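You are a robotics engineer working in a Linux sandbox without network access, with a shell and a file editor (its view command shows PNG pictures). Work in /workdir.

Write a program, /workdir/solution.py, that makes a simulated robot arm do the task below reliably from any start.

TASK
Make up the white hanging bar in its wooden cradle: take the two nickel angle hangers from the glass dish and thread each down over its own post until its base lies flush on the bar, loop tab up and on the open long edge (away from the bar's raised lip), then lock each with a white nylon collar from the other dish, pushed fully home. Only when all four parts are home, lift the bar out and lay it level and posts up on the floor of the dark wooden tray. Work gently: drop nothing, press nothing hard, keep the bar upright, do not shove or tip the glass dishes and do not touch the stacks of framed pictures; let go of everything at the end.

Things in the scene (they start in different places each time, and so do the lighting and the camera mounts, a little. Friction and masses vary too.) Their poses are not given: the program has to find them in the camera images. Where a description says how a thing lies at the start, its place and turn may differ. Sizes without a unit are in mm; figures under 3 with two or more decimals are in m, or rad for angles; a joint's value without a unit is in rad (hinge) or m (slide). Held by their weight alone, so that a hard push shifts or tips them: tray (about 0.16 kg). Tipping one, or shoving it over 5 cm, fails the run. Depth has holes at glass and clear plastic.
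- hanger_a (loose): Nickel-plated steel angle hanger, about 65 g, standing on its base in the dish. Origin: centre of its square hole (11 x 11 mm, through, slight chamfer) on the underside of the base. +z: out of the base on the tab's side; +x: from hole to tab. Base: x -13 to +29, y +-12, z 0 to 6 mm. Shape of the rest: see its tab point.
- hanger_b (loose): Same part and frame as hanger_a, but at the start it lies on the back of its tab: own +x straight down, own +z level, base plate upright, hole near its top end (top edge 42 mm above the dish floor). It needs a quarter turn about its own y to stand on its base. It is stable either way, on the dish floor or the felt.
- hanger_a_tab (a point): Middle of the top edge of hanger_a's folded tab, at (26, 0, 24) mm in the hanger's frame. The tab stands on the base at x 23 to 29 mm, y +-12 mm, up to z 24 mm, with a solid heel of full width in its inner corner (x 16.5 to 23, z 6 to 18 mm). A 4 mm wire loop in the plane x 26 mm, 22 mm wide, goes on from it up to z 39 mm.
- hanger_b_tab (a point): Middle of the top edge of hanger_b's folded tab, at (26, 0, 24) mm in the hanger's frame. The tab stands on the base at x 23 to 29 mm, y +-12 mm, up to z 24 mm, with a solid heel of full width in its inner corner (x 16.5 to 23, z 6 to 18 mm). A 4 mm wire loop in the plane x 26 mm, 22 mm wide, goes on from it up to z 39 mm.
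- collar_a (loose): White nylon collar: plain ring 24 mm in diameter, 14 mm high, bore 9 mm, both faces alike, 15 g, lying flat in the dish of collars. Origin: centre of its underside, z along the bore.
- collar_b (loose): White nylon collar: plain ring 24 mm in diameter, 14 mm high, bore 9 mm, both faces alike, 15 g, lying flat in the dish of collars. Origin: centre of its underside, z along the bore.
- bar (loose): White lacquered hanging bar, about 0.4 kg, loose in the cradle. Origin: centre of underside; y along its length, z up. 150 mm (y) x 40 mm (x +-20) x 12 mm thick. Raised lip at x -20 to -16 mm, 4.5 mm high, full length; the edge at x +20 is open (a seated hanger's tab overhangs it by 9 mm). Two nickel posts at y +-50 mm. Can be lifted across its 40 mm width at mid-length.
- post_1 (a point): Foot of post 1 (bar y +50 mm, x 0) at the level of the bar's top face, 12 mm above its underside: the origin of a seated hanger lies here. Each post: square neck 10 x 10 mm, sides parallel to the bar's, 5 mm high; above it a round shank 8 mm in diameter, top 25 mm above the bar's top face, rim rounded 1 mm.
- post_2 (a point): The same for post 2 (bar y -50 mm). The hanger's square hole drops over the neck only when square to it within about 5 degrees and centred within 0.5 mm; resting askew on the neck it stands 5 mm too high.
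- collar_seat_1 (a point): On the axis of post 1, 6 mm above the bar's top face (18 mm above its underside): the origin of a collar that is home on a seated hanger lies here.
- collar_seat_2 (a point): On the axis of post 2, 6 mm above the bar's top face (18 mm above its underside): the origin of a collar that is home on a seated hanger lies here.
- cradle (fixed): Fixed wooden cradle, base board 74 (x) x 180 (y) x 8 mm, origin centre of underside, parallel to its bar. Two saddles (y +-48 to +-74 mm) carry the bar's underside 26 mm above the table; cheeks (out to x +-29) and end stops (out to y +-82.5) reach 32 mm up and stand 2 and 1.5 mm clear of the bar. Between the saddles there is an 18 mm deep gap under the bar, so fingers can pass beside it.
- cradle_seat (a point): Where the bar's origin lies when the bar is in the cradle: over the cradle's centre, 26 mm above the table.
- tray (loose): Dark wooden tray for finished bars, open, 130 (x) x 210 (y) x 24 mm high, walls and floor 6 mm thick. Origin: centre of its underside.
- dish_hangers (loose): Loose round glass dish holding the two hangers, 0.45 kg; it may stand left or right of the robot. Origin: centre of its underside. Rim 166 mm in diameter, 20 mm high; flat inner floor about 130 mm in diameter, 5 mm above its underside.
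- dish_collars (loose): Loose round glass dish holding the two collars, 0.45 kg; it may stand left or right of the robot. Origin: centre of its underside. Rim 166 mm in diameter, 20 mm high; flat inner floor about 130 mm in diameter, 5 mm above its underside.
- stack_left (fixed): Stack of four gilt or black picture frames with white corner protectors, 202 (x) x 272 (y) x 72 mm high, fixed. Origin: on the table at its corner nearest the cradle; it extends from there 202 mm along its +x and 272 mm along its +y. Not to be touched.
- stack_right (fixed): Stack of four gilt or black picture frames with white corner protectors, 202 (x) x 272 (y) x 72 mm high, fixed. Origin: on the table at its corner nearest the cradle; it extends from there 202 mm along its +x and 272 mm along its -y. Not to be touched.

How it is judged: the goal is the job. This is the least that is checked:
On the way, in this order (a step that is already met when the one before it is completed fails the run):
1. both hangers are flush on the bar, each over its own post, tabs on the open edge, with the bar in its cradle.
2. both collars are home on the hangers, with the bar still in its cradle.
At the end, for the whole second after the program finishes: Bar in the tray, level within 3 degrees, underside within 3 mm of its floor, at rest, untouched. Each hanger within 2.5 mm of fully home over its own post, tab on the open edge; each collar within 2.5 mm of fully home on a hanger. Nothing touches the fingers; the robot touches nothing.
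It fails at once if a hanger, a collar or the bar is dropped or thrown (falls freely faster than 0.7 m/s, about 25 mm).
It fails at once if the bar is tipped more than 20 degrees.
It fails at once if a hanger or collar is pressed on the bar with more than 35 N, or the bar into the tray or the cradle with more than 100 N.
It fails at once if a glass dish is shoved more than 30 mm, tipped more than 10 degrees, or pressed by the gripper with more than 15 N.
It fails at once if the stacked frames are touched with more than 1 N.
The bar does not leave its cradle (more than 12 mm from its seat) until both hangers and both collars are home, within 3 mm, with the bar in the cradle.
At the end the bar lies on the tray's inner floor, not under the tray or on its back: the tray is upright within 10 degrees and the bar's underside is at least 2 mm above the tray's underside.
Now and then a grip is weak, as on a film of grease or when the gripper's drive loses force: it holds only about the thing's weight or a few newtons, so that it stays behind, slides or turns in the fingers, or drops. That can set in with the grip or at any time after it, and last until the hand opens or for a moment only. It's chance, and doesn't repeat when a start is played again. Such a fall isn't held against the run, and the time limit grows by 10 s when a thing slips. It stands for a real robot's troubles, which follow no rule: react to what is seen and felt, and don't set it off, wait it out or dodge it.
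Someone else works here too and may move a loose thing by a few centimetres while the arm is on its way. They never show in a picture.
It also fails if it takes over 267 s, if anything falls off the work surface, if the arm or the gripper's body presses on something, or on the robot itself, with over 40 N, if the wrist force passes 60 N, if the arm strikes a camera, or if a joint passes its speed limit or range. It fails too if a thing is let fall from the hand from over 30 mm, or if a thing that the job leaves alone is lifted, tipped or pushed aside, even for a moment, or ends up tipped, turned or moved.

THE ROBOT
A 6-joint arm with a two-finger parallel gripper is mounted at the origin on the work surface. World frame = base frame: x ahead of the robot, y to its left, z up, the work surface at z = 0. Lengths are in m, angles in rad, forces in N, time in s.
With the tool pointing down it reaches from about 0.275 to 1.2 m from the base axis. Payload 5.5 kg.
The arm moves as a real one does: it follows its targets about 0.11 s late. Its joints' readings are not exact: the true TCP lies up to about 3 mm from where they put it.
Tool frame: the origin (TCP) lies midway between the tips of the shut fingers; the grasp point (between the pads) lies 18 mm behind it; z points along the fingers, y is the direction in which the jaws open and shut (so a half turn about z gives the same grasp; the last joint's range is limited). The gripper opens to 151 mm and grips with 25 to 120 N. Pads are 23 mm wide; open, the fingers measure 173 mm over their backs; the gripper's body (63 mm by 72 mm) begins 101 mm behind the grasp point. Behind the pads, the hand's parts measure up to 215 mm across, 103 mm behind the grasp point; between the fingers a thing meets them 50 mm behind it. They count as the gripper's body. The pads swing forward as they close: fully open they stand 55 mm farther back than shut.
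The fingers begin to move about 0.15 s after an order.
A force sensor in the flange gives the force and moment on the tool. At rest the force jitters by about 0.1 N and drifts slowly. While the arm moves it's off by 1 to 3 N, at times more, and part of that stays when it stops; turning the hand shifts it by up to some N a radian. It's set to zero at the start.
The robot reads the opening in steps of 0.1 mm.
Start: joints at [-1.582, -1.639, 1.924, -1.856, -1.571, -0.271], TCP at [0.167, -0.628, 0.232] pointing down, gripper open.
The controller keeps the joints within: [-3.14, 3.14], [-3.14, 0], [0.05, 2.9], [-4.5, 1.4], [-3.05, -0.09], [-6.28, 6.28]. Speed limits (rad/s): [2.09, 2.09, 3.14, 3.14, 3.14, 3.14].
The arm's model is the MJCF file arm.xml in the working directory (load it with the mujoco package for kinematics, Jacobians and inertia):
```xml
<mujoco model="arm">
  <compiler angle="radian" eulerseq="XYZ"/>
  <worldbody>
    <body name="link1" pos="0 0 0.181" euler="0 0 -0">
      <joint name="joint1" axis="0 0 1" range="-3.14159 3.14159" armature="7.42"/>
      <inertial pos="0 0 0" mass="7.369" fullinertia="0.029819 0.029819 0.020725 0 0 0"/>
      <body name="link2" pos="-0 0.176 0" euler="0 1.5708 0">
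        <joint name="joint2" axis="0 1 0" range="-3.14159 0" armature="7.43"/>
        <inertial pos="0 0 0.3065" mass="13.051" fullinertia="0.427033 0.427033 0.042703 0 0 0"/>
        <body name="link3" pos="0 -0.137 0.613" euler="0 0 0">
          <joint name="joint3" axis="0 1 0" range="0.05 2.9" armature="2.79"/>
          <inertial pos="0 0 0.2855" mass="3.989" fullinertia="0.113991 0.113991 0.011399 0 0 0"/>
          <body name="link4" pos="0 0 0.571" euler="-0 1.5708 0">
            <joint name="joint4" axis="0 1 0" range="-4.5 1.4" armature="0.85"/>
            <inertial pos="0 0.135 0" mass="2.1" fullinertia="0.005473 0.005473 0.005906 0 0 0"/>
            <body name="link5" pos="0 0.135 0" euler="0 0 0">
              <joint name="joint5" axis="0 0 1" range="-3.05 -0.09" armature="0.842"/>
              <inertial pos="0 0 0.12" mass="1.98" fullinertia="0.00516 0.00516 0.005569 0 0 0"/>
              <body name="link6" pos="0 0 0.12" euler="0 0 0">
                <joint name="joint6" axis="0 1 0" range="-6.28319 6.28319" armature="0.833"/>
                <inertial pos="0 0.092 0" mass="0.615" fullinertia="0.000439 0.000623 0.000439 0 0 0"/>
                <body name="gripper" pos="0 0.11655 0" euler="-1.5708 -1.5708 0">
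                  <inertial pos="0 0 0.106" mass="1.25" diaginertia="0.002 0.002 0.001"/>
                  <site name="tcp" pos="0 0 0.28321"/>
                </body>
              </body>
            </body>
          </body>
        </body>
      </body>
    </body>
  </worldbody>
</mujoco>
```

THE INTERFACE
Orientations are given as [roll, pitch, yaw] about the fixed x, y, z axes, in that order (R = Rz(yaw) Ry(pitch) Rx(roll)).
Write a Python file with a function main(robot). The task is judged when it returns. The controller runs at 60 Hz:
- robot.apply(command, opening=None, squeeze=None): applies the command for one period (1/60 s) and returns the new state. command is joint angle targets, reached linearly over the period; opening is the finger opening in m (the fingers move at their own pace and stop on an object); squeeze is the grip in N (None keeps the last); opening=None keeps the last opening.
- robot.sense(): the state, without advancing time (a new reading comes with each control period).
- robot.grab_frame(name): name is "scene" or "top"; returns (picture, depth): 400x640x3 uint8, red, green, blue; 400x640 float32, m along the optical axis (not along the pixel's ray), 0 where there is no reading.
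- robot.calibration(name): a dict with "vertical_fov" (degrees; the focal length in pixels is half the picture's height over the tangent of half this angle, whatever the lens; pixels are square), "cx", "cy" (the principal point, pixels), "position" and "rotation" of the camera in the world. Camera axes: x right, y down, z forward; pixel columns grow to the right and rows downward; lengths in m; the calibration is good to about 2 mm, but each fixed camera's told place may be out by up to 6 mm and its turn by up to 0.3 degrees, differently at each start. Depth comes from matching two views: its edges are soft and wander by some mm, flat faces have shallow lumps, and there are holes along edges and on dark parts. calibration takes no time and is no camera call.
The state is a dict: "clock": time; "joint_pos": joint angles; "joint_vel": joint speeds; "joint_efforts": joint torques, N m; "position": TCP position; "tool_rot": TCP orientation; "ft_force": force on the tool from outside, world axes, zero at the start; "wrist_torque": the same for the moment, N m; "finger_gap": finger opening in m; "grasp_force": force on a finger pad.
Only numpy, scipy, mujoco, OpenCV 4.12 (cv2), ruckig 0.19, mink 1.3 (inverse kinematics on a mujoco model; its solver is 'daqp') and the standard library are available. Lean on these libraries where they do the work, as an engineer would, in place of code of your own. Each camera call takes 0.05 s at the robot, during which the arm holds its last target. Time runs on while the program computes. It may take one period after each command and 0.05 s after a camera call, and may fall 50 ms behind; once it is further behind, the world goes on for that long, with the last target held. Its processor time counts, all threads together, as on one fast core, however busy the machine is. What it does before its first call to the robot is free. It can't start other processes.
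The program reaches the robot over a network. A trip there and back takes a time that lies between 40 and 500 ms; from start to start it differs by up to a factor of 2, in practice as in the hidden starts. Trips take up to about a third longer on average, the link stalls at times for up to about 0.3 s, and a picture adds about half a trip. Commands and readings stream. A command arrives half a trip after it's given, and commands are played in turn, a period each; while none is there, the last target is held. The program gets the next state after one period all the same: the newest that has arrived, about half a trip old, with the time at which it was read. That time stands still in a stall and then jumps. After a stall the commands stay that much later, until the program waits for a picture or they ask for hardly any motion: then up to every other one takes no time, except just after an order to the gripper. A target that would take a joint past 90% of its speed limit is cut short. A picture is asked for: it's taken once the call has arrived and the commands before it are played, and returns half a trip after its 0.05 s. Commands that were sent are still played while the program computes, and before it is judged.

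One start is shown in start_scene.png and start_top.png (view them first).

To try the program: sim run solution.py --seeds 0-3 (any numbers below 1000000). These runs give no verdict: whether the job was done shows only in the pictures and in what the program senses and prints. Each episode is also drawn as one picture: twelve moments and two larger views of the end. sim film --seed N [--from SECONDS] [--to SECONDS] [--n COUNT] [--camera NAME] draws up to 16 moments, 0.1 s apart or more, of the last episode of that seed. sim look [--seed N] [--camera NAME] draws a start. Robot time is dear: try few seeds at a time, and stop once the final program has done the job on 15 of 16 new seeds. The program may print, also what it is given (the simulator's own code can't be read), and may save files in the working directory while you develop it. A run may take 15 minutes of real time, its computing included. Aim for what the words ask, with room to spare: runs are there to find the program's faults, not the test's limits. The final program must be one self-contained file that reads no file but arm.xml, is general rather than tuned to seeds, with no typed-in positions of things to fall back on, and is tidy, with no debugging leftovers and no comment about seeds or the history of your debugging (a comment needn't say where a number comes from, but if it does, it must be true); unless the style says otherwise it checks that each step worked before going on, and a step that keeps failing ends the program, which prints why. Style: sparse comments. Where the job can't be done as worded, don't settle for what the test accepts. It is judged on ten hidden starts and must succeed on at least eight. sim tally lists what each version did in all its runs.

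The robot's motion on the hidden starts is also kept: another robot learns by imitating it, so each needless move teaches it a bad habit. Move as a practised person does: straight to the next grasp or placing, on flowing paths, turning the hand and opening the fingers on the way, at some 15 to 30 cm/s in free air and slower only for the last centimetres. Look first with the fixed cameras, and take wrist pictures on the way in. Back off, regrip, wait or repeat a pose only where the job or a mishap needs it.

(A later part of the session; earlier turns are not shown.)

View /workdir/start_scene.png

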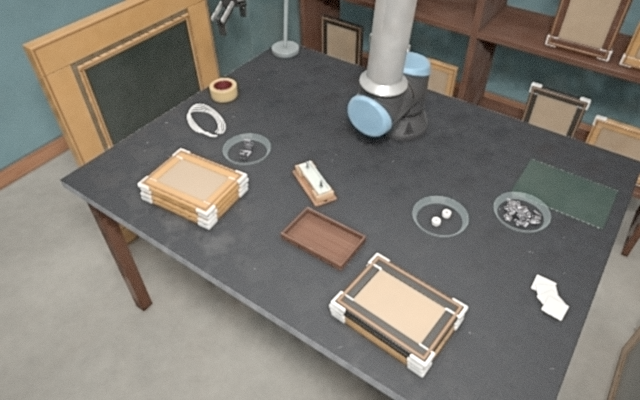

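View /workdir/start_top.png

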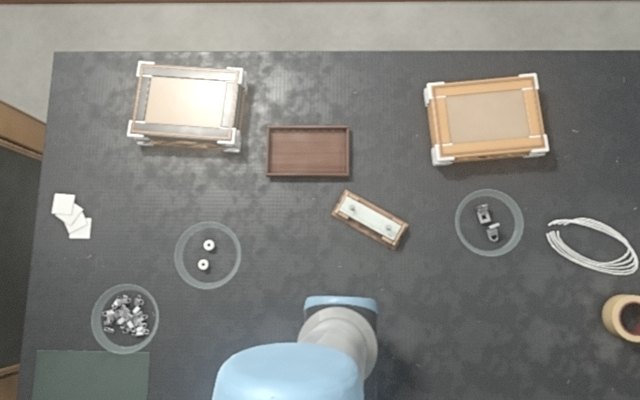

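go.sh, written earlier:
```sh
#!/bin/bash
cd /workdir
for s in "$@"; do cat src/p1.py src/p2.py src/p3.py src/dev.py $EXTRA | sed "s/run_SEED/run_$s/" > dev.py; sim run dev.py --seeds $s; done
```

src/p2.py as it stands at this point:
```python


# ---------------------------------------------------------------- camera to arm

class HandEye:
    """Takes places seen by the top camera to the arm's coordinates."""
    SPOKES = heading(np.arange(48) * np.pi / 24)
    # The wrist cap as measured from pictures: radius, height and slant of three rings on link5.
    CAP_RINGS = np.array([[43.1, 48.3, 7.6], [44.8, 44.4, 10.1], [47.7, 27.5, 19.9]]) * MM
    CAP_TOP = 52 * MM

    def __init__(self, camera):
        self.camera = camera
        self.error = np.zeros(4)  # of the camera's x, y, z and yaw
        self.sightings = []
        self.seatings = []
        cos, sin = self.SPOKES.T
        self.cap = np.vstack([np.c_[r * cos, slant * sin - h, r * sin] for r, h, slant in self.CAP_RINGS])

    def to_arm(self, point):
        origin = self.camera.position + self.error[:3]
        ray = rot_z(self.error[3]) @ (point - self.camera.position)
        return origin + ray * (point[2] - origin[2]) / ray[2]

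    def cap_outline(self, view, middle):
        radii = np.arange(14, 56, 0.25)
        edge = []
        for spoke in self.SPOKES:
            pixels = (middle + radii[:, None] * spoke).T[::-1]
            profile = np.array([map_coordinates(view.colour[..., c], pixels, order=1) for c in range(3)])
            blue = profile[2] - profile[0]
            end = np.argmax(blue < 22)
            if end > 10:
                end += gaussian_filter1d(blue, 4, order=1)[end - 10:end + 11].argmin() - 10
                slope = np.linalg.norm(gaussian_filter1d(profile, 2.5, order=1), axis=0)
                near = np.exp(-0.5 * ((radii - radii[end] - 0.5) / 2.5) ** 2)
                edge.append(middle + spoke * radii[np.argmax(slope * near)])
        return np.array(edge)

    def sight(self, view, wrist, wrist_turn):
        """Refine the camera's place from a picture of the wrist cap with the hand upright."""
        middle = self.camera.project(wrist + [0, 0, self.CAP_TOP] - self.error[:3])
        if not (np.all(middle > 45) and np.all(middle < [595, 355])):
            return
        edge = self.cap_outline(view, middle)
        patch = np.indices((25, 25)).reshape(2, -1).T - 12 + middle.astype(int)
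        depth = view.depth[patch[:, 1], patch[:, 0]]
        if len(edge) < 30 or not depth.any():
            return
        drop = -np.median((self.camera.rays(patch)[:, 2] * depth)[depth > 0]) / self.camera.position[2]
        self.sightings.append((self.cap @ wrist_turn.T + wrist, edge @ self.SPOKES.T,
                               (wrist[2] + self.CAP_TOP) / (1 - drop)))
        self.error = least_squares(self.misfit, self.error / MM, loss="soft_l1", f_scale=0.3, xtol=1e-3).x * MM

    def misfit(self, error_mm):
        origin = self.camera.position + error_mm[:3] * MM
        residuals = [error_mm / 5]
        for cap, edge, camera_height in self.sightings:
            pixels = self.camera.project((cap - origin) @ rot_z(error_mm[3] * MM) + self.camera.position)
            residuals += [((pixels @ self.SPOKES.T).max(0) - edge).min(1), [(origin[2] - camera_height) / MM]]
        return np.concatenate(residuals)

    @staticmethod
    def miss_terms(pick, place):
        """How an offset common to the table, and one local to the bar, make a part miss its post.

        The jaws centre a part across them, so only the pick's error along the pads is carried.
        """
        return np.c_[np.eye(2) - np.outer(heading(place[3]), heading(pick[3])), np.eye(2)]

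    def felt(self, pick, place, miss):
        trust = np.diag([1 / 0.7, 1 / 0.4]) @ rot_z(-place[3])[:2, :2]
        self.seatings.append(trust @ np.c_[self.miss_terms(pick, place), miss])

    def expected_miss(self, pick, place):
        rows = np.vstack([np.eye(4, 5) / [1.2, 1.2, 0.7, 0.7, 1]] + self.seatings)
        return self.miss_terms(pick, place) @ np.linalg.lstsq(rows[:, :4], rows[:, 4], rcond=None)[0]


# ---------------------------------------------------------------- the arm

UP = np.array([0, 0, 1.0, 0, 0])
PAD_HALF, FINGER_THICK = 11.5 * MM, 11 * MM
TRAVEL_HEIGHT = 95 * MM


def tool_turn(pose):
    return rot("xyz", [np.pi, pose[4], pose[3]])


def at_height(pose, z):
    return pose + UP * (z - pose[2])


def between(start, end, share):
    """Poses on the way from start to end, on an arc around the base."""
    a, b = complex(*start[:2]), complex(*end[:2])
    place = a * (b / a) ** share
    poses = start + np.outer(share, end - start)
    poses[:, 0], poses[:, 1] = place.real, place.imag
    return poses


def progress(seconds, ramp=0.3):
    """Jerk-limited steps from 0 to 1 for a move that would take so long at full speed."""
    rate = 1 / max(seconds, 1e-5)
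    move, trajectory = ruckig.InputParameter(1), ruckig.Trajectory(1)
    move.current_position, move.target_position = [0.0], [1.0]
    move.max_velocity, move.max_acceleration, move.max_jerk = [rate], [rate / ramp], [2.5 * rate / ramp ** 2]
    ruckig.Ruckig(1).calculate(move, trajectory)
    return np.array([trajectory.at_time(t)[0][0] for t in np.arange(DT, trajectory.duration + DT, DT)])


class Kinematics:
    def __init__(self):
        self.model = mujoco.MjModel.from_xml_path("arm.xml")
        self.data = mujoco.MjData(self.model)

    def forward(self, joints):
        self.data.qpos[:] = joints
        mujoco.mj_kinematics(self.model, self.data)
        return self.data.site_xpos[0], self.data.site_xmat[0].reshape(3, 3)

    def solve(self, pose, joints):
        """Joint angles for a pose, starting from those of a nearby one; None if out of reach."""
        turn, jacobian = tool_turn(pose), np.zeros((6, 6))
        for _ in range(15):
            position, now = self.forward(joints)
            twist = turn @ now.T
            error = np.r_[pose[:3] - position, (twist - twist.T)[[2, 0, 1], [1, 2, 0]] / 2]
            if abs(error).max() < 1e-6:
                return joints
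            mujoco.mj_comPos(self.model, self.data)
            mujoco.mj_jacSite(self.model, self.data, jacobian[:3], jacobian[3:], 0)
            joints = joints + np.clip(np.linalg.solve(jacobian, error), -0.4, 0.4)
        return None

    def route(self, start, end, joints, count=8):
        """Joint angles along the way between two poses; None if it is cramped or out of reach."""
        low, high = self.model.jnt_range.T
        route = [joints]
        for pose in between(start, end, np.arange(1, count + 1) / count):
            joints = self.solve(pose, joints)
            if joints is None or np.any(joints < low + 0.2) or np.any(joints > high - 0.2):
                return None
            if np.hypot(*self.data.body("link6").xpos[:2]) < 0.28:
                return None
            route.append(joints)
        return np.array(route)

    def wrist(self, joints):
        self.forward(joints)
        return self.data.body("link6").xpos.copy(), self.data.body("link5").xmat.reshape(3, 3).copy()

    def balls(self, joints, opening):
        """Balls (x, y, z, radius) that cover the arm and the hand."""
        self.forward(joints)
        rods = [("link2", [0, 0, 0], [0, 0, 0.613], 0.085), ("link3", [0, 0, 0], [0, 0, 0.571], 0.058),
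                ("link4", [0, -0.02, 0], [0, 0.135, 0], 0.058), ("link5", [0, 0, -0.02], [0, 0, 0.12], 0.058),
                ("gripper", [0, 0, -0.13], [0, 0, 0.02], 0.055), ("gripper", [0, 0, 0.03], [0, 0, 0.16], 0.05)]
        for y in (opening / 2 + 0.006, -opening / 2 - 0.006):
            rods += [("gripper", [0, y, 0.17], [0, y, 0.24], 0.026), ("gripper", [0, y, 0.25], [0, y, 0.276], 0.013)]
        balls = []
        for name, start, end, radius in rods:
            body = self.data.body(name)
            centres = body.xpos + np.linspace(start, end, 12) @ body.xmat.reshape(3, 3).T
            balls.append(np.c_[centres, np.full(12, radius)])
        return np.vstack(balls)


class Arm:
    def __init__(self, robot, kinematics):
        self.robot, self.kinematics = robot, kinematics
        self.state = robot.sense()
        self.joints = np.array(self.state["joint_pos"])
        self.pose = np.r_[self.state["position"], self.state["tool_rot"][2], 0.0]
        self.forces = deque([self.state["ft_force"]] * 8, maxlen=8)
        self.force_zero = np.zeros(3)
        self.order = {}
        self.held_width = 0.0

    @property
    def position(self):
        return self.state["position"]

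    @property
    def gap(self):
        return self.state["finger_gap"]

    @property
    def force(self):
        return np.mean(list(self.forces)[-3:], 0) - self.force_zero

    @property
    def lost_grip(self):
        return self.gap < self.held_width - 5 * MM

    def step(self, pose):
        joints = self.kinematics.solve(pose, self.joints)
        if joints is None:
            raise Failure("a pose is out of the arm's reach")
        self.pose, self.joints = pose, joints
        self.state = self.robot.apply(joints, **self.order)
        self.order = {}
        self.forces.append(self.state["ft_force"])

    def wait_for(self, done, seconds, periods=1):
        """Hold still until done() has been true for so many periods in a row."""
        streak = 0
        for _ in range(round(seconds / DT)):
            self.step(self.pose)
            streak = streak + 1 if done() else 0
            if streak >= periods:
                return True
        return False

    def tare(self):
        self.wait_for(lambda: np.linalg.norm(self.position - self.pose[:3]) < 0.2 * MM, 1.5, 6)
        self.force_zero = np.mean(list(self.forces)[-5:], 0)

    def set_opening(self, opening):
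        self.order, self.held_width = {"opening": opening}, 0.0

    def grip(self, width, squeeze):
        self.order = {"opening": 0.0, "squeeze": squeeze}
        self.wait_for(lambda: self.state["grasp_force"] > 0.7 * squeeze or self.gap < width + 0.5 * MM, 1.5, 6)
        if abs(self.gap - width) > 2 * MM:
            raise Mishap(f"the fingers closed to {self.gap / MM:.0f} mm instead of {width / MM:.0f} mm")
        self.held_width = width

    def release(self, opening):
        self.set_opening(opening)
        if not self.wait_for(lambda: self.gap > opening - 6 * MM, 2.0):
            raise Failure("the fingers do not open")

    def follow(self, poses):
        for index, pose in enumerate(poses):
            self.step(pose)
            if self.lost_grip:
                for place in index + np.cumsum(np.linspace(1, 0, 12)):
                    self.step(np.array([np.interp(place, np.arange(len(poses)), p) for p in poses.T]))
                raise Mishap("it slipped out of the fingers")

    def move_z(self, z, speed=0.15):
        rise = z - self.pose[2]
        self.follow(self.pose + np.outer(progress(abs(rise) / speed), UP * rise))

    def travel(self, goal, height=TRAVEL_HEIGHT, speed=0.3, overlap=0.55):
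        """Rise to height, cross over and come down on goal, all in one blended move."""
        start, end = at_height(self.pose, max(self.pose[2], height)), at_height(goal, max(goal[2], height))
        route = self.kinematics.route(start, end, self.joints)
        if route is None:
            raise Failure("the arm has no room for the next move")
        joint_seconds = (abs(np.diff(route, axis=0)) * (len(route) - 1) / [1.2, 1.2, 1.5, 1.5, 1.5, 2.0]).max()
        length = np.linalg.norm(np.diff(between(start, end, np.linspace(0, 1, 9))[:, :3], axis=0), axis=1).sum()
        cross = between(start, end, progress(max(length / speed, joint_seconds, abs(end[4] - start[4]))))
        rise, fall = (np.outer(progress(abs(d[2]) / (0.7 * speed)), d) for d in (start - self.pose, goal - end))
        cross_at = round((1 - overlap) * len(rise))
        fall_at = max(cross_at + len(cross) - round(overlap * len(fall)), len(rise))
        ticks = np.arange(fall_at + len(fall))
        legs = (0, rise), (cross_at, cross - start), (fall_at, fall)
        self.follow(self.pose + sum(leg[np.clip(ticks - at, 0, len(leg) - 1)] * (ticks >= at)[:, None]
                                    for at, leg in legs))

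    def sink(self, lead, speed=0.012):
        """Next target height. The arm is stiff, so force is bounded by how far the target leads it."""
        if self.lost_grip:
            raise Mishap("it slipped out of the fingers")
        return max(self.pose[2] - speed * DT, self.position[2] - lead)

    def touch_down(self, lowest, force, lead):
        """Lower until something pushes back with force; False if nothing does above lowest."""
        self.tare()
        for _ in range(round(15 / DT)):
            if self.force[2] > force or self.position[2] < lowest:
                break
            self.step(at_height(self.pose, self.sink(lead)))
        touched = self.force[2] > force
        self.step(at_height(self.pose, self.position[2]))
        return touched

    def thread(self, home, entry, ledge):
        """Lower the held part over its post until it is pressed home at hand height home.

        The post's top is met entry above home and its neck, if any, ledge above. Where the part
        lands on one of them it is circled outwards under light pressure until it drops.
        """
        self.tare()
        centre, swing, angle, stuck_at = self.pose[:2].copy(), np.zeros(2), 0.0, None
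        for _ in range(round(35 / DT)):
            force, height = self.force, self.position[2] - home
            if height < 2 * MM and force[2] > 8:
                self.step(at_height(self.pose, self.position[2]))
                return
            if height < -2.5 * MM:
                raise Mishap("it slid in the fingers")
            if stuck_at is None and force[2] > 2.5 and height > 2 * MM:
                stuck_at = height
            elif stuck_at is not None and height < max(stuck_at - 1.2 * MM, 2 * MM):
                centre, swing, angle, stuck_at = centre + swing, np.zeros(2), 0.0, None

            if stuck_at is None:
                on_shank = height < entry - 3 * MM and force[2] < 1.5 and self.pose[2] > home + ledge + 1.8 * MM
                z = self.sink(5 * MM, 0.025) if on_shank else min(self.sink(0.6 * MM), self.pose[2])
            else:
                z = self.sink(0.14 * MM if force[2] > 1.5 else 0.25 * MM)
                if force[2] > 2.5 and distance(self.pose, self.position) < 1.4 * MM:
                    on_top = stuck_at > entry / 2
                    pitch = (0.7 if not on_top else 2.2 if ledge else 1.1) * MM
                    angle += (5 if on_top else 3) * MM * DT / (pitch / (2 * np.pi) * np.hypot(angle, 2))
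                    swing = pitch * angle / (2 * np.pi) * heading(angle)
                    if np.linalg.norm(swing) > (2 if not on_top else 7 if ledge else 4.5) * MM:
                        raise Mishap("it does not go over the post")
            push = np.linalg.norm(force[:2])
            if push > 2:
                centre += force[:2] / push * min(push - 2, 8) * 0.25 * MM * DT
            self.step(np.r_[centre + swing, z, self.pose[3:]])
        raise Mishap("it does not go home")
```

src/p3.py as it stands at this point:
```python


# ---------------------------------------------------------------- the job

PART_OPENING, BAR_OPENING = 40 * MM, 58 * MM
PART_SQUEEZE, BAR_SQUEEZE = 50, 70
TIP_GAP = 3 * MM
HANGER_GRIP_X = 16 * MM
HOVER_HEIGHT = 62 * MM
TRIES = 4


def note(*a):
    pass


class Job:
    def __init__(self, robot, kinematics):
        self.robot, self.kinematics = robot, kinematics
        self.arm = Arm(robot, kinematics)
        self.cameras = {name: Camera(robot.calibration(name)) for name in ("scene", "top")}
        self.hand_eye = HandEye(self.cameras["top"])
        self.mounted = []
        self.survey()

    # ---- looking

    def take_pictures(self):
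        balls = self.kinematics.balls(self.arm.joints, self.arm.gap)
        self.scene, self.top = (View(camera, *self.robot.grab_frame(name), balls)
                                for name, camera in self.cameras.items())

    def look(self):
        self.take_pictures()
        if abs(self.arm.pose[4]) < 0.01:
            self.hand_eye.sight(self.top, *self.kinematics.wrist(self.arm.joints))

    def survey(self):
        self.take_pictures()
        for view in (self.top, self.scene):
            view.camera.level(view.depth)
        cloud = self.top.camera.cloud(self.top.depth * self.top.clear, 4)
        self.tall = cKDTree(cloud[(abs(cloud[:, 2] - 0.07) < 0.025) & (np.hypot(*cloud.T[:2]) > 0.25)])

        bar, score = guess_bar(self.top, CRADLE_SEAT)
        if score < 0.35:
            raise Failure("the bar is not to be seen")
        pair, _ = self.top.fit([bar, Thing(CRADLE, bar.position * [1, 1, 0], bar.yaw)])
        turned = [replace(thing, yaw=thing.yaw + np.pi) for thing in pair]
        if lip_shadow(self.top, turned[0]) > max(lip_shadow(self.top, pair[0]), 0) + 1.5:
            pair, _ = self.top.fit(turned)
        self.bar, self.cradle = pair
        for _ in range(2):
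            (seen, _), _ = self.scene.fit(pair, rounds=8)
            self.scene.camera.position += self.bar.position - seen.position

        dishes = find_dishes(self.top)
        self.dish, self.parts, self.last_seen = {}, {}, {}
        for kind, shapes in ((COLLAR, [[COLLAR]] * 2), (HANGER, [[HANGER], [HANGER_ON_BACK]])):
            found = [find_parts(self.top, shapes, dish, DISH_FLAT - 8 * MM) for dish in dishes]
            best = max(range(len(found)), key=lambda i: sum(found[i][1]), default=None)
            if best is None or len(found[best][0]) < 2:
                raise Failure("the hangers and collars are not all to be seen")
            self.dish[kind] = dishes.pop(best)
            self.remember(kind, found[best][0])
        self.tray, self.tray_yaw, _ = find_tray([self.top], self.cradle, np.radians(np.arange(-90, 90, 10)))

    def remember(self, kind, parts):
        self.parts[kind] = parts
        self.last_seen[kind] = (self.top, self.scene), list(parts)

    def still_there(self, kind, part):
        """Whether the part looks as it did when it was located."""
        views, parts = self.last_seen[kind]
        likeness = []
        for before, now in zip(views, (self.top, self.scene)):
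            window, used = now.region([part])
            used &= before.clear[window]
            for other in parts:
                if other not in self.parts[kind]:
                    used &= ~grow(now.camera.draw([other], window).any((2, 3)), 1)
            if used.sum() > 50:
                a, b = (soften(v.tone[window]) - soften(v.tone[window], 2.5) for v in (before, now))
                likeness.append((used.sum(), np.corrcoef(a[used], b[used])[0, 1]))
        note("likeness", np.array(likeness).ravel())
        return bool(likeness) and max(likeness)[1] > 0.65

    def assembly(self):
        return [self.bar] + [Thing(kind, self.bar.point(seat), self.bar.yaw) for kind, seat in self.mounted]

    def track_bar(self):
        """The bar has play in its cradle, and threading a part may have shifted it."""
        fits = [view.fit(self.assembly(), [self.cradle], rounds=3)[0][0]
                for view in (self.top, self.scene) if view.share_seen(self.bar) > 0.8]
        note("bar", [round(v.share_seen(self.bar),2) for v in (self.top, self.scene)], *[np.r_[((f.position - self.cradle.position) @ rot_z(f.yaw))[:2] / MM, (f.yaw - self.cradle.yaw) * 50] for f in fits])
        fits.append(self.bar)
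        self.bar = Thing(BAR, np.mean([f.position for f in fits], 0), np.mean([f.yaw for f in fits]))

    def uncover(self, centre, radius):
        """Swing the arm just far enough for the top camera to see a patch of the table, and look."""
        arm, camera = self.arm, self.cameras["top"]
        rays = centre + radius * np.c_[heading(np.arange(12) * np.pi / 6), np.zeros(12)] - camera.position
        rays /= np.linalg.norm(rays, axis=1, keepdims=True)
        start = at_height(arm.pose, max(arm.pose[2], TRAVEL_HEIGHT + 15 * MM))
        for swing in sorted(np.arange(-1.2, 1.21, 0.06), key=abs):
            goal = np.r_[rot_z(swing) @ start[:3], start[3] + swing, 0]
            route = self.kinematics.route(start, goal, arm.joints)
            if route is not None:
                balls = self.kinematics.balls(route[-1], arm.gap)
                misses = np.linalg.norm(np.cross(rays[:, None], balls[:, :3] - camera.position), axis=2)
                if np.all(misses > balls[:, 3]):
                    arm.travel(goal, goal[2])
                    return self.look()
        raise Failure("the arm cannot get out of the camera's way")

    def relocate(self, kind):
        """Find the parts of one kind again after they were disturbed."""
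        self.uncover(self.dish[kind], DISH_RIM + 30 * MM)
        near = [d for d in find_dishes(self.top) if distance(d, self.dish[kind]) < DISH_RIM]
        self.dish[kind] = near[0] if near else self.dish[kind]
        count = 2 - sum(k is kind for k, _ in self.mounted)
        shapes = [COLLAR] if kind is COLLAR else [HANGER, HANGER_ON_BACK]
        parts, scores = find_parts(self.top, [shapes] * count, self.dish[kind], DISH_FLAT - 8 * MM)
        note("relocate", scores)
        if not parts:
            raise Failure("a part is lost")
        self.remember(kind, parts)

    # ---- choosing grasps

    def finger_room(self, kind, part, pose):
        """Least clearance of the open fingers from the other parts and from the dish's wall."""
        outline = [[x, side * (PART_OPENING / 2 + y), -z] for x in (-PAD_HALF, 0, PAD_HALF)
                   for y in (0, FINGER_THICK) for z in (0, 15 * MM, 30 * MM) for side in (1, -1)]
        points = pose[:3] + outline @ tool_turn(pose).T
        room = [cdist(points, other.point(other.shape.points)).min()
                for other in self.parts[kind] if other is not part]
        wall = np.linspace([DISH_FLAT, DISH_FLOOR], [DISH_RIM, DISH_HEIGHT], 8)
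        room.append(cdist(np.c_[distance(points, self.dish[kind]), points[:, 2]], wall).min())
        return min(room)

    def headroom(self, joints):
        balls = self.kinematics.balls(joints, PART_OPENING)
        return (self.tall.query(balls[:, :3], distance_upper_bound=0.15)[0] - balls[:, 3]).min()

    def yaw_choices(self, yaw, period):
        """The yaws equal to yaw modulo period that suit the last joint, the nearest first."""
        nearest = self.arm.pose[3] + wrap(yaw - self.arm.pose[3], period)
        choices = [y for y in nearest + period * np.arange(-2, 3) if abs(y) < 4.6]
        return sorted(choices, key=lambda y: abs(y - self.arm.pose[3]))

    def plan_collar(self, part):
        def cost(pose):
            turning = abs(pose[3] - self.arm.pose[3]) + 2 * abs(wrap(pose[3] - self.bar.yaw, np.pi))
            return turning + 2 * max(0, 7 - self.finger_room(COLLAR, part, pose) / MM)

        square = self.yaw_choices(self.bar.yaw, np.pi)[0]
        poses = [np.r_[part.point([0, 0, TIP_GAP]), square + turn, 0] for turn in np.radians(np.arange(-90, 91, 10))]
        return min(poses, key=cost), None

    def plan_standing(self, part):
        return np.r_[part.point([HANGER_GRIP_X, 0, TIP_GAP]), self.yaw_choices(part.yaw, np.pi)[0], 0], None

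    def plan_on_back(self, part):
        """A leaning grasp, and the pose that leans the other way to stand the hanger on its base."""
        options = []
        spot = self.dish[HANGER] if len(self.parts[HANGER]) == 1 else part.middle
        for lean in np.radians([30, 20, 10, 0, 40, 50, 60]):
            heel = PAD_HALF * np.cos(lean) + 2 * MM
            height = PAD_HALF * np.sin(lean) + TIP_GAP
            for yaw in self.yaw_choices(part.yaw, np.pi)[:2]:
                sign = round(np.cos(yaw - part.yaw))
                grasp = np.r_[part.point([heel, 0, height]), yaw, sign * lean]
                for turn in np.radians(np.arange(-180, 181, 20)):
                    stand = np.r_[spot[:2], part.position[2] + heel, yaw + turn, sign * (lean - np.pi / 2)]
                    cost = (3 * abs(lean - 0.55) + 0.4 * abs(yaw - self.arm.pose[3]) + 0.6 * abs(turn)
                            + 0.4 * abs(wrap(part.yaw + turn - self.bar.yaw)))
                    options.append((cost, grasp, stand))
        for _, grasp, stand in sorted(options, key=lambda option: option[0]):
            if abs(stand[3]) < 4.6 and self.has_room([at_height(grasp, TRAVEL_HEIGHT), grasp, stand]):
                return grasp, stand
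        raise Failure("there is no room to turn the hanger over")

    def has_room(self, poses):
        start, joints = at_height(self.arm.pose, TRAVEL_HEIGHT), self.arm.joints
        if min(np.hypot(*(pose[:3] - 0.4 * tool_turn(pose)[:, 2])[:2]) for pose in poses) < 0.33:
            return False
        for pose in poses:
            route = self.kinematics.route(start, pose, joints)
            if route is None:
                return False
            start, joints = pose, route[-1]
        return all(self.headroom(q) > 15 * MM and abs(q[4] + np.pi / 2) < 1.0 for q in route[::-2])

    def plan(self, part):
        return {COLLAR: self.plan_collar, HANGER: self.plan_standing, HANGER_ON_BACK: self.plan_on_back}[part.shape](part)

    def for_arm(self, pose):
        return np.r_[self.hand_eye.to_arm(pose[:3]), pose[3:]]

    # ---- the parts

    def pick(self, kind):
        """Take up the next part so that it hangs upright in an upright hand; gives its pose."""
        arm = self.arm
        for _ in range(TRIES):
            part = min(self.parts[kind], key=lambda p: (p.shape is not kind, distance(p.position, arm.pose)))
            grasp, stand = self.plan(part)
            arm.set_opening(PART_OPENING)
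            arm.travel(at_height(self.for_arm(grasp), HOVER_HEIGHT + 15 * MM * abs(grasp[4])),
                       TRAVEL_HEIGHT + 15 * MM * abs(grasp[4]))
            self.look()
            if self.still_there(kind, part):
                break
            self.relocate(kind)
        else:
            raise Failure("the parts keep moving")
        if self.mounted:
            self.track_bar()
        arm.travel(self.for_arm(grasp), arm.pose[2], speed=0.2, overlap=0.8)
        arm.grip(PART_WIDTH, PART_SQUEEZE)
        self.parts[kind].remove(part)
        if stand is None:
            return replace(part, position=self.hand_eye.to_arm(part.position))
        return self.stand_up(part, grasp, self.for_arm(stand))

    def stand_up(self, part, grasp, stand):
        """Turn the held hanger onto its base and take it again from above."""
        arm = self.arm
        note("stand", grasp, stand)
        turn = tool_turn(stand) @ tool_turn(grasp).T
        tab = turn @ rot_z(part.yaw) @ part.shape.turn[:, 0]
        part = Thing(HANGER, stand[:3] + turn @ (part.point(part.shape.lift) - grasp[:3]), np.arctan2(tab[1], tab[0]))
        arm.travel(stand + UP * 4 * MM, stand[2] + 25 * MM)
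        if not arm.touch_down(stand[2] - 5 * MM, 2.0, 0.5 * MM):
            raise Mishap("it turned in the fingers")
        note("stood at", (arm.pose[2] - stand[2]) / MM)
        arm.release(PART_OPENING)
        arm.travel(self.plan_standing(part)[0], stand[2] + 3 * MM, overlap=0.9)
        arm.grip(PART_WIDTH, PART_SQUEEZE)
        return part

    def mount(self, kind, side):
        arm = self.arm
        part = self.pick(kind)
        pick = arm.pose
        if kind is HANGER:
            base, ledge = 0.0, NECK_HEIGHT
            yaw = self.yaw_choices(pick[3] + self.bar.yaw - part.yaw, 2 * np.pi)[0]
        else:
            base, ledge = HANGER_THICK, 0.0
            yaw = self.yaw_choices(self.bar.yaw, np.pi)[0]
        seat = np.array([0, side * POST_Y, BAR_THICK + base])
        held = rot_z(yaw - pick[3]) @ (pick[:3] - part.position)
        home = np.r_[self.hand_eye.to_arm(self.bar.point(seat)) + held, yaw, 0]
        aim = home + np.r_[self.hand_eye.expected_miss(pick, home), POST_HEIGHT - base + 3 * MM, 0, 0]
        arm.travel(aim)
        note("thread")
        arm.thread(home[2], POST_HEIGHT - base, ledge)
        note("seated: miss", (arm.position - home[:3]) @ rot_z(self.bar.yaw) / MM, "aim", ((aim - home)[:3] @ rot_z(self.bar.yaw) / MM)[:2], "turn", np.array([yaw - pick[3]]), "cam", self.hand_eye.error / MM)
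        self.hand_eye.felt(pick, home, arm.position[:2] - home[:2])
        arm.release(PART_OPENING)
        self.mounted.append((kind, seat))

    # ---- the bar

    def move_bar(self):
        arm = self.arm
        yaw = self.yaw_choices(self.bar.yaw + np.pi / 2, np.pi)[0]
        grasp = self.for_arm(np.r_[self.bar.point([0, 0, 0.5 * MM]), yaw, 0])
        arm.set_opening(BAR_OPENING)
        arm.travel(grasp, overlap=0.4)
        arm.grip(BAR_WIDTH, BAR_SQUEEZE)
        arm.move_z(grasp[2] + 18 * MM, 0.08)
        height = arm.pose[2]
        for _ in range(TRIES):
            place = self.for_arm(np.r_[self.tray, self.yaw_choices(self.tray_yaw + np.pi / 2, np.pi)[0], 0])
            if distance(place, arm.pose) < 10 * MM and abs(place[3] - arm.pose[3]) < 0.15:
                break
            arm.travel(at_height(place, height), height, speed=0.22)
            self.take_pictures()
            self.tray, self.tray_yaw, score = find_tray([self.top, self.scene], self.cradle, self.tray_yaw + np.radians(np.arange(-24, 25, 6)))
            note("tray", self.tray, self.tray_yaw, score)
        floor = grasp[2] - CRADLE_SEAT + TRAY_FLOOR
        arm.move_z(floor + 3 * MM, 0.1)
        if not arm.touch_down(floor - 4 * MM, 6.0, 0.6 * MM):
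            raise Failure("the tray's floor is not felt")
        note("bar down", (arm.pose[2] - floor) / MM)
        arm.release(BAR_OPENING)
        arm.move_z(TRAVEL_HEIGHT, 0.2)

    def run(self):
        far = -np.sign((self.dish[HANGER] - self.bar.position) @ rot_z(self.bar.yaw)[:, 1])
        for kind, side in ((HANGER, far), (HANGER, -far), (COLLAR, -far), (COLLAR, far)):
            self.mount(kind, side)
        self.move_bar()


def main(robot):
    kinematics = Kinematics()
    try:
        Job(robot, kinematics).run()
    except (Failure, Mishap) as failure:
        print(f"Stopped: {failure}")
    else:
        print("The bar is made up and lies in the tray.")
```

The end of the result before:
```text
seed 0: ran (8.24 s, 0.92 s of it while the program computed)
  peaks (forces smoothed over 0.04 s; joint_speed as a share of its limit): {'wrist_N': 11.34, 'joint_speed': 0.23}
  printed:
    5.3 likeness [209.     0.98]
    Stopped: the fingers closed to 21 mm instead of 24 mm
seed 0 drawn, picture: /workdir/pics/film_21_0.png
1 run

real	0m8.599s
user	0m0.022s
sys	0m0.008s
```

```bash
cd /workdir; cat > tr.py <<'E'
import sys,pickle
exec(open('src/p1.py').read()+open('src/p2.py').read())
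np.set_printoptions(suppress=True,linewidth=200,precision=2,floatmode='fixed',sign=' ')
log,pics,cal=pickle.load(open('data/run_%s.pkl'%sys.argv[1],'rb'));K=Kinematics();a,b=map(float,sys.argv[2:4])
L=[l for l in log if a<=l[1]['clock']<=b]
if len(sys.argv)>4:
  for q,s in L[::int(sys.argv[4])]:
    p=K.forward(q)[0]*1e3;print('%.2f'%s['clock'],s['position']*1e3,p-s['position']*1e3,s['ft_force']-L[0][1]['ft_force'],'%.1f %.1f'%(s['finger_gap']*1e3,s['grasp_force']))
else:
  C=np.array([K.forward(q)[0]*1e3 for q,s in L]);g=lambda k:np.array([s[k] for q,s in L]);P=g('position')*1e3;T=g('clock')
  rows=[]
  for name,Y in(('z',np.c_[P[:,2],C[:,2]]),('xy',np.c_[P[:,:2],C[:,:2]]-np.tile(P[0,:2],2)),('F',g('ft_force')-g('ft_force')[0]),('gap,grip',np.c_[g('finger_gap')*1e3,g('grasp_force')])):
    im=np.full((220,1400,3),255,np.uint8);lo,hi=Y.min()-.1,Y.max()+.1
    for t in np.arange(np.ceil(a),b):x=int((t-a)/(b-a)*1400);cv2.line(im,(x,0),(x,220),(220,)*3);cv2.putText(im,'%d'%t,(x,215),0,.35,0)
    for v in np.linspace(lo,hi,5):y=int(210-(v-lo)/(hi-lo)*200);cv2.line(im,(0,y),(1400,y),(220,)*3);cv2.putText(im,'%.1f'%v,(0,y),0,.4,0)
    for y,c in zip(Y.T,[(0,0,255),(0,150,0),(255,0,0),(0,0,0)]):cv2.polylines(im,[np.c_[(T-a)/(b-a)*1400,210-(y-lo)/(hi-lo)*200].astype(np.int32)],False,c)
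    cv2.putText(im,name,(60,15),0,.5,0);rows.append(im)
  cv2.imwrite('a.png',np.vstack(rows))
E
python tr.py 0 5.2 9 3
```

```text
5.21 [ 468.90  228.28   81.06] [ -0.50   0.45 -16.55] [ 0.00  0.00  0.00] 40.0 0.0
5.26 [ 468.60  228.64   75.57] [ -0.20   0.09 -12.93] [ 0.58 -0.44  0.10] 40.0 0.0
5.31 [ 468.39  228.73   70.47] [ 0.02  0.01 -8.42] [ 1.24  0.02 -1.96] 40.0 0.0
5.35 [ 468.23  228.73   67.01] [ 0.17  0.01 -5.01] [ 0.34  0.66 -0.33] 40.0 0.0
5.67 [ 468.39  228.73   61.98] [-0.10  0.04  0.01] [ 0.65 -0.10 -0.04] 40.0 0.0
5.72 [ 468.40  228.74   61.99] [-0.87  0.26 -0.18] [ 0.46 -0.19 -0.02] 40.0 0.0
5.77 [ 468.40  228.74   62.00] [-2.36  0.70 -1.02] [ 0.52 -0.17 -0.36] 40.0 0.0
5.82 [ 468.26  228.79   61.99] [-3.83  1.13 -2.92] [ 0.90 -0.00 -0.07] 40.0 0.0
5.88 [ 467.56  229.02   61.75] [-4.18  1.21 -5.76] [ 1.31 -0.29  0.32] 40.0 0.0
5.92 [ 466.42  229.39   60.96] [-3.30  0.91 -9.20] [ 1.21 -0.28  0.80] 40.0 0.0
5.97 [ 465.12  229.81   59.24] [ -2.00   0.49 -12.87] [ 0.51 -0.00  1.34] 40.0 0.0
6.03 [ 464.14  230.12   56.45] [ -1.02   0.18 -16.32] [-0.11  1.04  0.96] 40.0 0.0
6.08 [ 463.65  230.28   52.47] [ -0.53   0.03 -18.97] [ 0.19  1.11  0.61] 40.0 0.0
6.12 [ 463.50  230.34   47.48] [ -0.38  -0.03 -20.49] [ 0.36  0.31  0.47] 40.0 0.0
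6.17 [ 463.33  230.34   42.55] [ -0.22  -0.04 -21.48] [ 0.31  0.15  0.88] 40.0 0.0
6.22 [ 463.30  230.34   35.20] [ -0.19  -0.03 -19.00] [-0.18 -0.94 -0.16] 40.0 0.0
6.28 [ 463.22  230.32   28.82] [ -0.11  -0.02 -16.34] [ 0.06  0.64 -0.30] 40.0 0.0
6.33 [ 463.14  230.31   22.91] [ -0.03  -0.01 -12.97] [-0.08  0.14  0.05] 40.0 0.0
6.38 [ 463.04  230.29   17.84] [ 0.07  0.01 -9.29] [ 1.23  0.26 -1.08] 40.0 0.0
6.42 [ 462.91  230.27   13.79] [ 0.20  0.04 -5.74] [-0.49  0.25 -1.05] 40.0 0.0
6.47 [ 462.86  230.26   11.33] [ 0.25  0.05 -3.33] [-0.29  0.23 -0.61] 40.0 0.0
6.53 [ 462.85  230.26    9.21] [ 0.26  0.05 -1.21] [ 0.11 -0.20 -0.98] 40.0 0.0
6.57 [ 462.87  230.26    8.45] [ 0.24  0.04 -0.44] [-0.06 -0.11 -0.82] 40.0 0.0
6.62 [ 462.95  230.27    8.05] [ 0.16  0.03 -0.05] [-0.05  0.38 -0.01] 40.0 0.0
6.67 [ 463.02  230.29    7.98] [ 0.09  0.02  0.02] [ 0.14  0.56  0.14] 40.0 0.0
6.72 [ 463.07  230.30    7.98] [ 0.04  0.01  0.03] [ 0.51  0.50 -0.01] 34.9 0.0
6.78 [ 463.09  230.30    7.98] [ 0.02  0.00  0.02] [ 0.26  0.45 -0.08] 27.1 0.0
6.83 [ 463.64  230.37    8.40] [-0.53 -0.06 -0.40] [ 2.42  1.19  8.40] 21.0 50.2
6.88 [ 463.82  230.39    8.51] [-0.70 -0.09 -0.51] [ 0.93  0.57  5.82] 20.9 50.8
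```

```bash
cd /workdir; python tr.py 0 6.74 9 1; python - <<'E'
s=open('src/p2.py').read()
i=s.index('        self.order = {"opening": 0.0');j=s.index('            raise Mishap(f"the fingers closed')
s=s[:i]+'''        """Close gently. The pads swing forward as they bite, so the hand gives way upwards."""
        self.order = {"opening": width + 1.5 * MM, "squeeze": 25}
        self.wait_for(lambda: self.gap < width + 9 * MM, 1.0)
        self.order = {"opening": 0.0}
        self.move_z(self.pose[2] + width / 100)
        self.wait_for(lambda: self.gap < width + 0.8 * MM, 1.0, 5)
        self.order = {"squeeze": squeeze}
        if not -4 * MM < self.gap - width < 1.5 * MM:
'''+s[j:]
s=s.replace("self.held_width - 5 * MM","self.held_width - 9 * MM")
open('src/p2.py','w').write(s)
E
./go.sh 0; python tr.py 0 6.7 7.6 2
```

```text
6.74 [ 463.08  230.30    7.98] [ 0.03  0.00  0.02] [ 0.00  0.00  0.00] 32.3 0.0
6.76 [ 463.09  230.30    7.98] [ 0.03  0.00  0.02] [-0.02 -0.13  0.16] 29.6 0.0
6.78 [ 463.09  230.30    7.98] [ 0.02  0.00  0.02] [ 0.06 -0.27  0.03] 27.1 0.0
6.79 [ 463.11  230.30    7.99] [ 0.00  0.00  0.01] [-0.05  0.07  0.21] 24.4 0.0
6.81 [ 463.19  230.30    8.05] [-0.08 -0.00 -0.05] [-8.38 -2.35 27.24] 22.2 31.3
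6.83 [ 463.64  230.37    8.40] [-0.53 -0.06 -0.40] [ 2.23  0.46  8.51] 21.0 50.2
6.84 [ 463.86  230.40    8.55] [-0.75 -0.09 -0.55] [ 0.45 -0.01  4.83] 20.9 50.7
6.86 [ 463.82  230.39    8.51] [-0.71 -0.09 -0.51] [ 0.47 -0.18  4.99] 20.9 50.7
6.88 [ 463.82  230.39    8.51] [-0.70 -0.09 -0.51] [ 0.73 -0.15  5.92] 20.9 50.8
seed 0: ran (45.98 s, 1.02 s of it while the program computed)
  peaks (forces smoothed over 0.04 s; joint_speed as a share of its limit): {'wrist_N': 8.91, 'joint_speed': 0.55}
  printed:
    5.4 likeness [209.     0.98]
    9.3 thread
    Stopped: it does not go home
seed 0 drawn, picture: /workdir/pics/film_22_0.png
1 run
6.71 [ 462.99  230.22    7.99] [ 0.11  0.02  0.01] [ 0.00  0.00  0.00] 40.0 0.0
6.74 [ 463.03  230.23    7.97] [ 0.07  0.01  0.03] [ 0.01  0.07  0.13] 39.4 0.0
6.78 [ 463.06  230.23    7.97] [ 0.04  0.01  0.03] [-0.02 -0.21  0.13] 34.9 0.0
6.81 [ 463.08  230.24    7.98] [ 0.02  0.00  0.02] [ 0.06 -0.26 -0.03] 29.6 0.0
6.84 [ 463.09  230.24    7.99] [ 0.01  0.00  0.09] [ 0.30  0.07  0.17] 26.0 0.1
6.88 [ 463.10  230.24    7.99] [ 0.00  0.00  0.21] [-0.26 -0.13  0.06] 25.5 0.0
6.91 [ 463.11  230.24    8.00] [ 0.00  0.00  0.24] [-0.28  0.14 -0.02] 25.5 0.0
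6.94 [ 463.10  230.24    8.00] [ 0.00  0.00  0.24] [-0.15  0.07  0.01] 25.5 0.0
6.97 [ 463.09  230.24    8.03] [ 0.01  0.00  0.21] [-0.15  0.12  0.04] 25.5 0.0
7.01 [ 463.09  230.24    8.10] [ 0.01  0.00  0.14] [-0.17 -0.19  0.10] 25.5 0.0
7.04 [ 463.19  230.24    8.23] [-0.08 -0.00  0.01] [-3.14 -0.80 14.25] 22.6 24.8
7.08 [ 463.44  230.27    8.44] [-0.33 -0.03 -0.20] [-0.19 -0.20  1.50] 22.4 25.8
7.11 [ 463.38  230.27    8.41] [-0.27 -0.03 -0.17] [-0.22  0.12  2.21] 22.4 25.9
7.14 [ 463.37  230.27    8.42] [-0.26 -0.03 -0.05] [ 0.06 -0.05  2.32] 22.4 25.9
7.17 [ 463.50  230.27    8.52] [-0.39 -0.03  0.28] [  1.28   0.95  10.00] 20.9 49.8
7.21 [ 463.71  230.31    8.68] [-0.61 -0.07  1.11] [ 0.16  0.20  3.90] 20.9 50.8
7.24 [ 463.70  230.31    8.68] [-0.60 -0.07  2.81] [ 1.01  0.46  4.34] 20.9 50.9
7.28 [ 463.64  230.30    8.72] [-0.54 -0.06  5.26] [ 0.79  0.26  2.05] 20.9 50.7
7.31 [ 463.37  230.27    8.81] [-0.26 -0.03  8.44] [ 0.28 -0.31 -1.56] 20.9 50.3
7.34 [ 463.09  230.23    9.21] [  0.02   0.01  12.08] [ 0.18 -0.72 -1.84] 20.9 50.3
7.38 [ 462.90  230.20   10.18] [  0.21   0.04  15.94] [ 0.49 -0.38 -1.95] 20.9 50.3
7.41 [ 462.78  230.19   11.83] [  0.32   0.06  19.88] [-0.04 -0.47 -2.14] 20.9 50.3
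7.44 [ 462.71  230.17   14.21] [  0.39   0.07  23.74] [ 0.04 -0.48 -2.88] 20.9 50.3
7.47 [ 462.68  230.17   16.49] [  0.42   0.07  28.13] [ 0.52 -0.40 -2.63] 20.9 50.3
7.51 [ 462.67  230.17   21.27] [  0.45   0.04  30.25] [ 0.11  0.37 -2.52] 20.9 50.3
7.54 [ 462.67  230.16   25.95] [ 0.54 -0.25 32.47] [ 0.27  0.38 -2.72] 20.9 50.3
7.58 [ 462.71  230.17   31.35] [ 0.75 -1.02 33.76] [ 0.57 -0.17 -3.05] 20.9 50.3
```

```bash
cd /workdir; python tr.py 0 9.5 24
```

View /workdir/a.png

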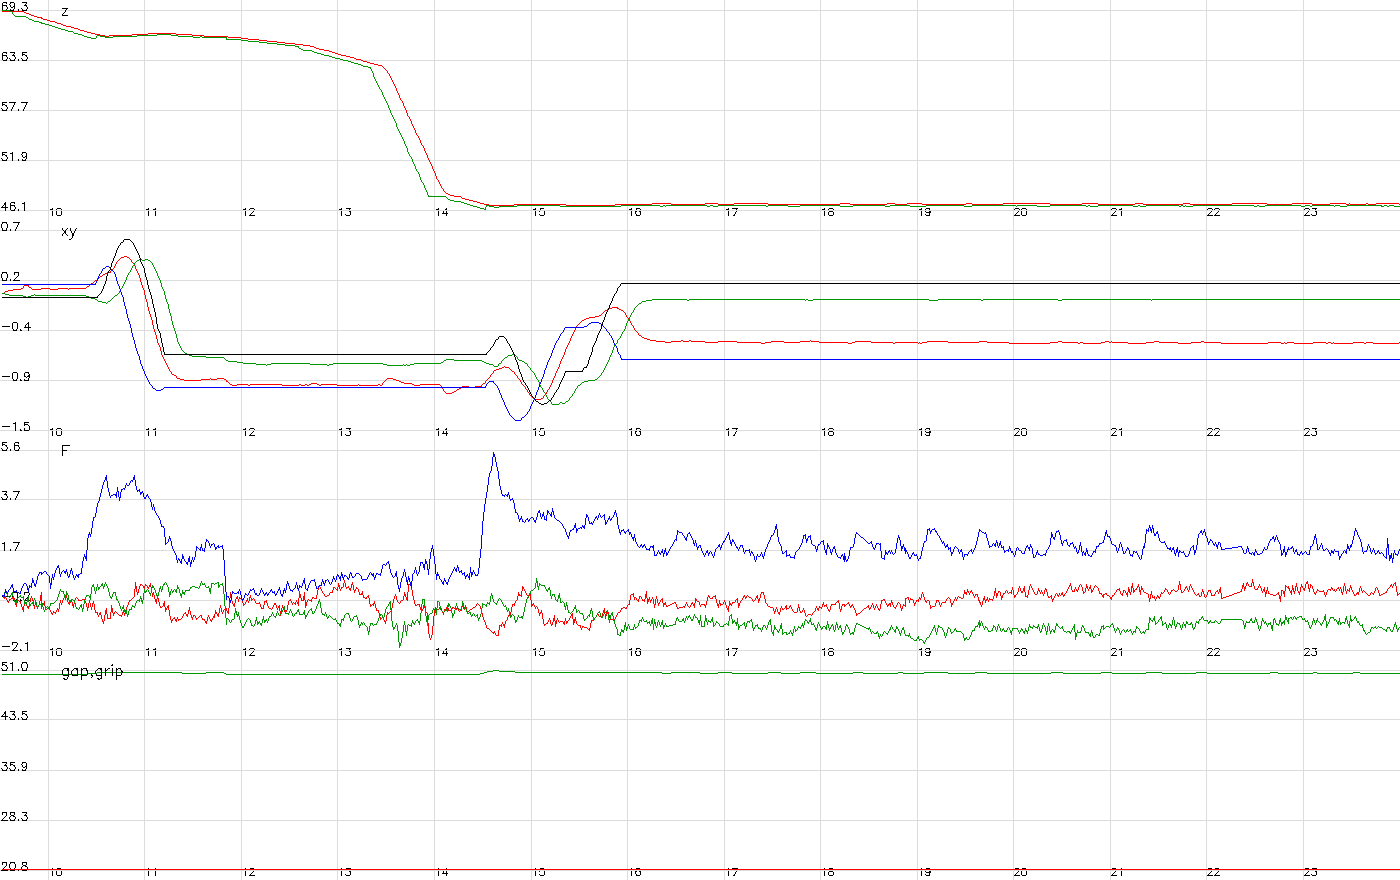

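```bash
cd /workdir; python - <<'E'
s=open('src/p2.py').read()
s=s.replace("self.order = {}\n        self.held","self.orders = deque()\n        self.held")
s=s.replace("**self.order)\n        self.order = {}\n","**(self.orders.popleft() if self.orders else {}))\n")
s=s.replace('self.order, self.held_width = {"opening": opening}, 0.0','self.orders, self.held_width = deque([{"opening": opening, "squeeze": LEAST_SQUEEZE}]), 0.0')
s=s.replace('self.order = {"opening": width + 1.5 * MM, "squeeze": 25}','self.set_opening(width + 1.5 * MM)').replace('self.order = {"opening": 0.0}','self.set_opening(0.0)').replace("width / 100","width / 55")
s=s.replace('self.order = {"squeeze": squeeze}','self.orders.extend([{}] * 8 + [{"squeeze": squeeze}])  # firm up as it lifts off')
s=s.replace("TRAVEL_HEIGHT = 95 * MM","TRAVEL_HEIGHT = 95 * MM\nLEAST_SQUEEZE = 25")
s=s.replace("self.sink(0.6 * MM)","self.sink(1.0 * MM)").replace("self.sink(0.14 * MM if force[2] > 1.5 else 0.25 * MM)","self.sink(0.4 * MM)").replace("if force[2] > 2.5 and distance","if force[2] > 2.2 and distance")
open('src/p2.py','w').write(s)
s=open('src/p3.py').read()
s=s.replace("2.0, 0.5 * MM","2.5, 0.7 * MM").replace("6.0, 0.6 * MM","7.0, 1.2 * MM")
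open('src/p3.py','w').write(s)
E
time ./go.sh 0; python tr.py 0 5 70
```

View /workdir/a.png

```text
seed 0: ran (44.75 s, 1.03 s of it while the program computed)
  peaks (forces smoothed over 0.04 s; joint_speed as a share of its limit): {'wrist_N': 16.36, 'joint_speed': 0.63}
  printed:
    5.3 likeness [209.     0.98]
    9.2 thread
    14.4 seated: miss [-0.58 -1.88  0.27] aim [0. 0.] turn [1.41] cam [-5.47  1.13  1.84  0.48]
    17.0 likeness [210.     0.93 236.     0.99]
    17.0 bar [np.float64(1.0), np.float64(1.0)] [-0.2   0.48 -0.16] [ 0.19  0.38 -0.32]
    18.9 stand [ 0.45  0.28  0.01 -1.19 -0.52] [ 0.45  0.27  0.02 -1.19  1.05]
    22.6 stood at 2.0447150943674086
    27.6 thread
    33.8 seated: miss [ 4.03 -2.76  0.15] aim [ 1.71 -1.7 ] turn [-1.84] cam [-5.47  1.13  1.84  0.48]
    36.0 likeness [128.     0.99]
    36.0 bar [np.float64(1.0), np.float64(1.0)] [-0.55  0.33  0.1 ] [-0.31  0.43  0.23]
    40.1 thread
    Stopped: it slid in the fingers
seed 0 drawn, picture: /workdir/pics/film_23_0.png
1 run

real	0m34.138s
user	0m0.023s
sys	0m0.004s
```

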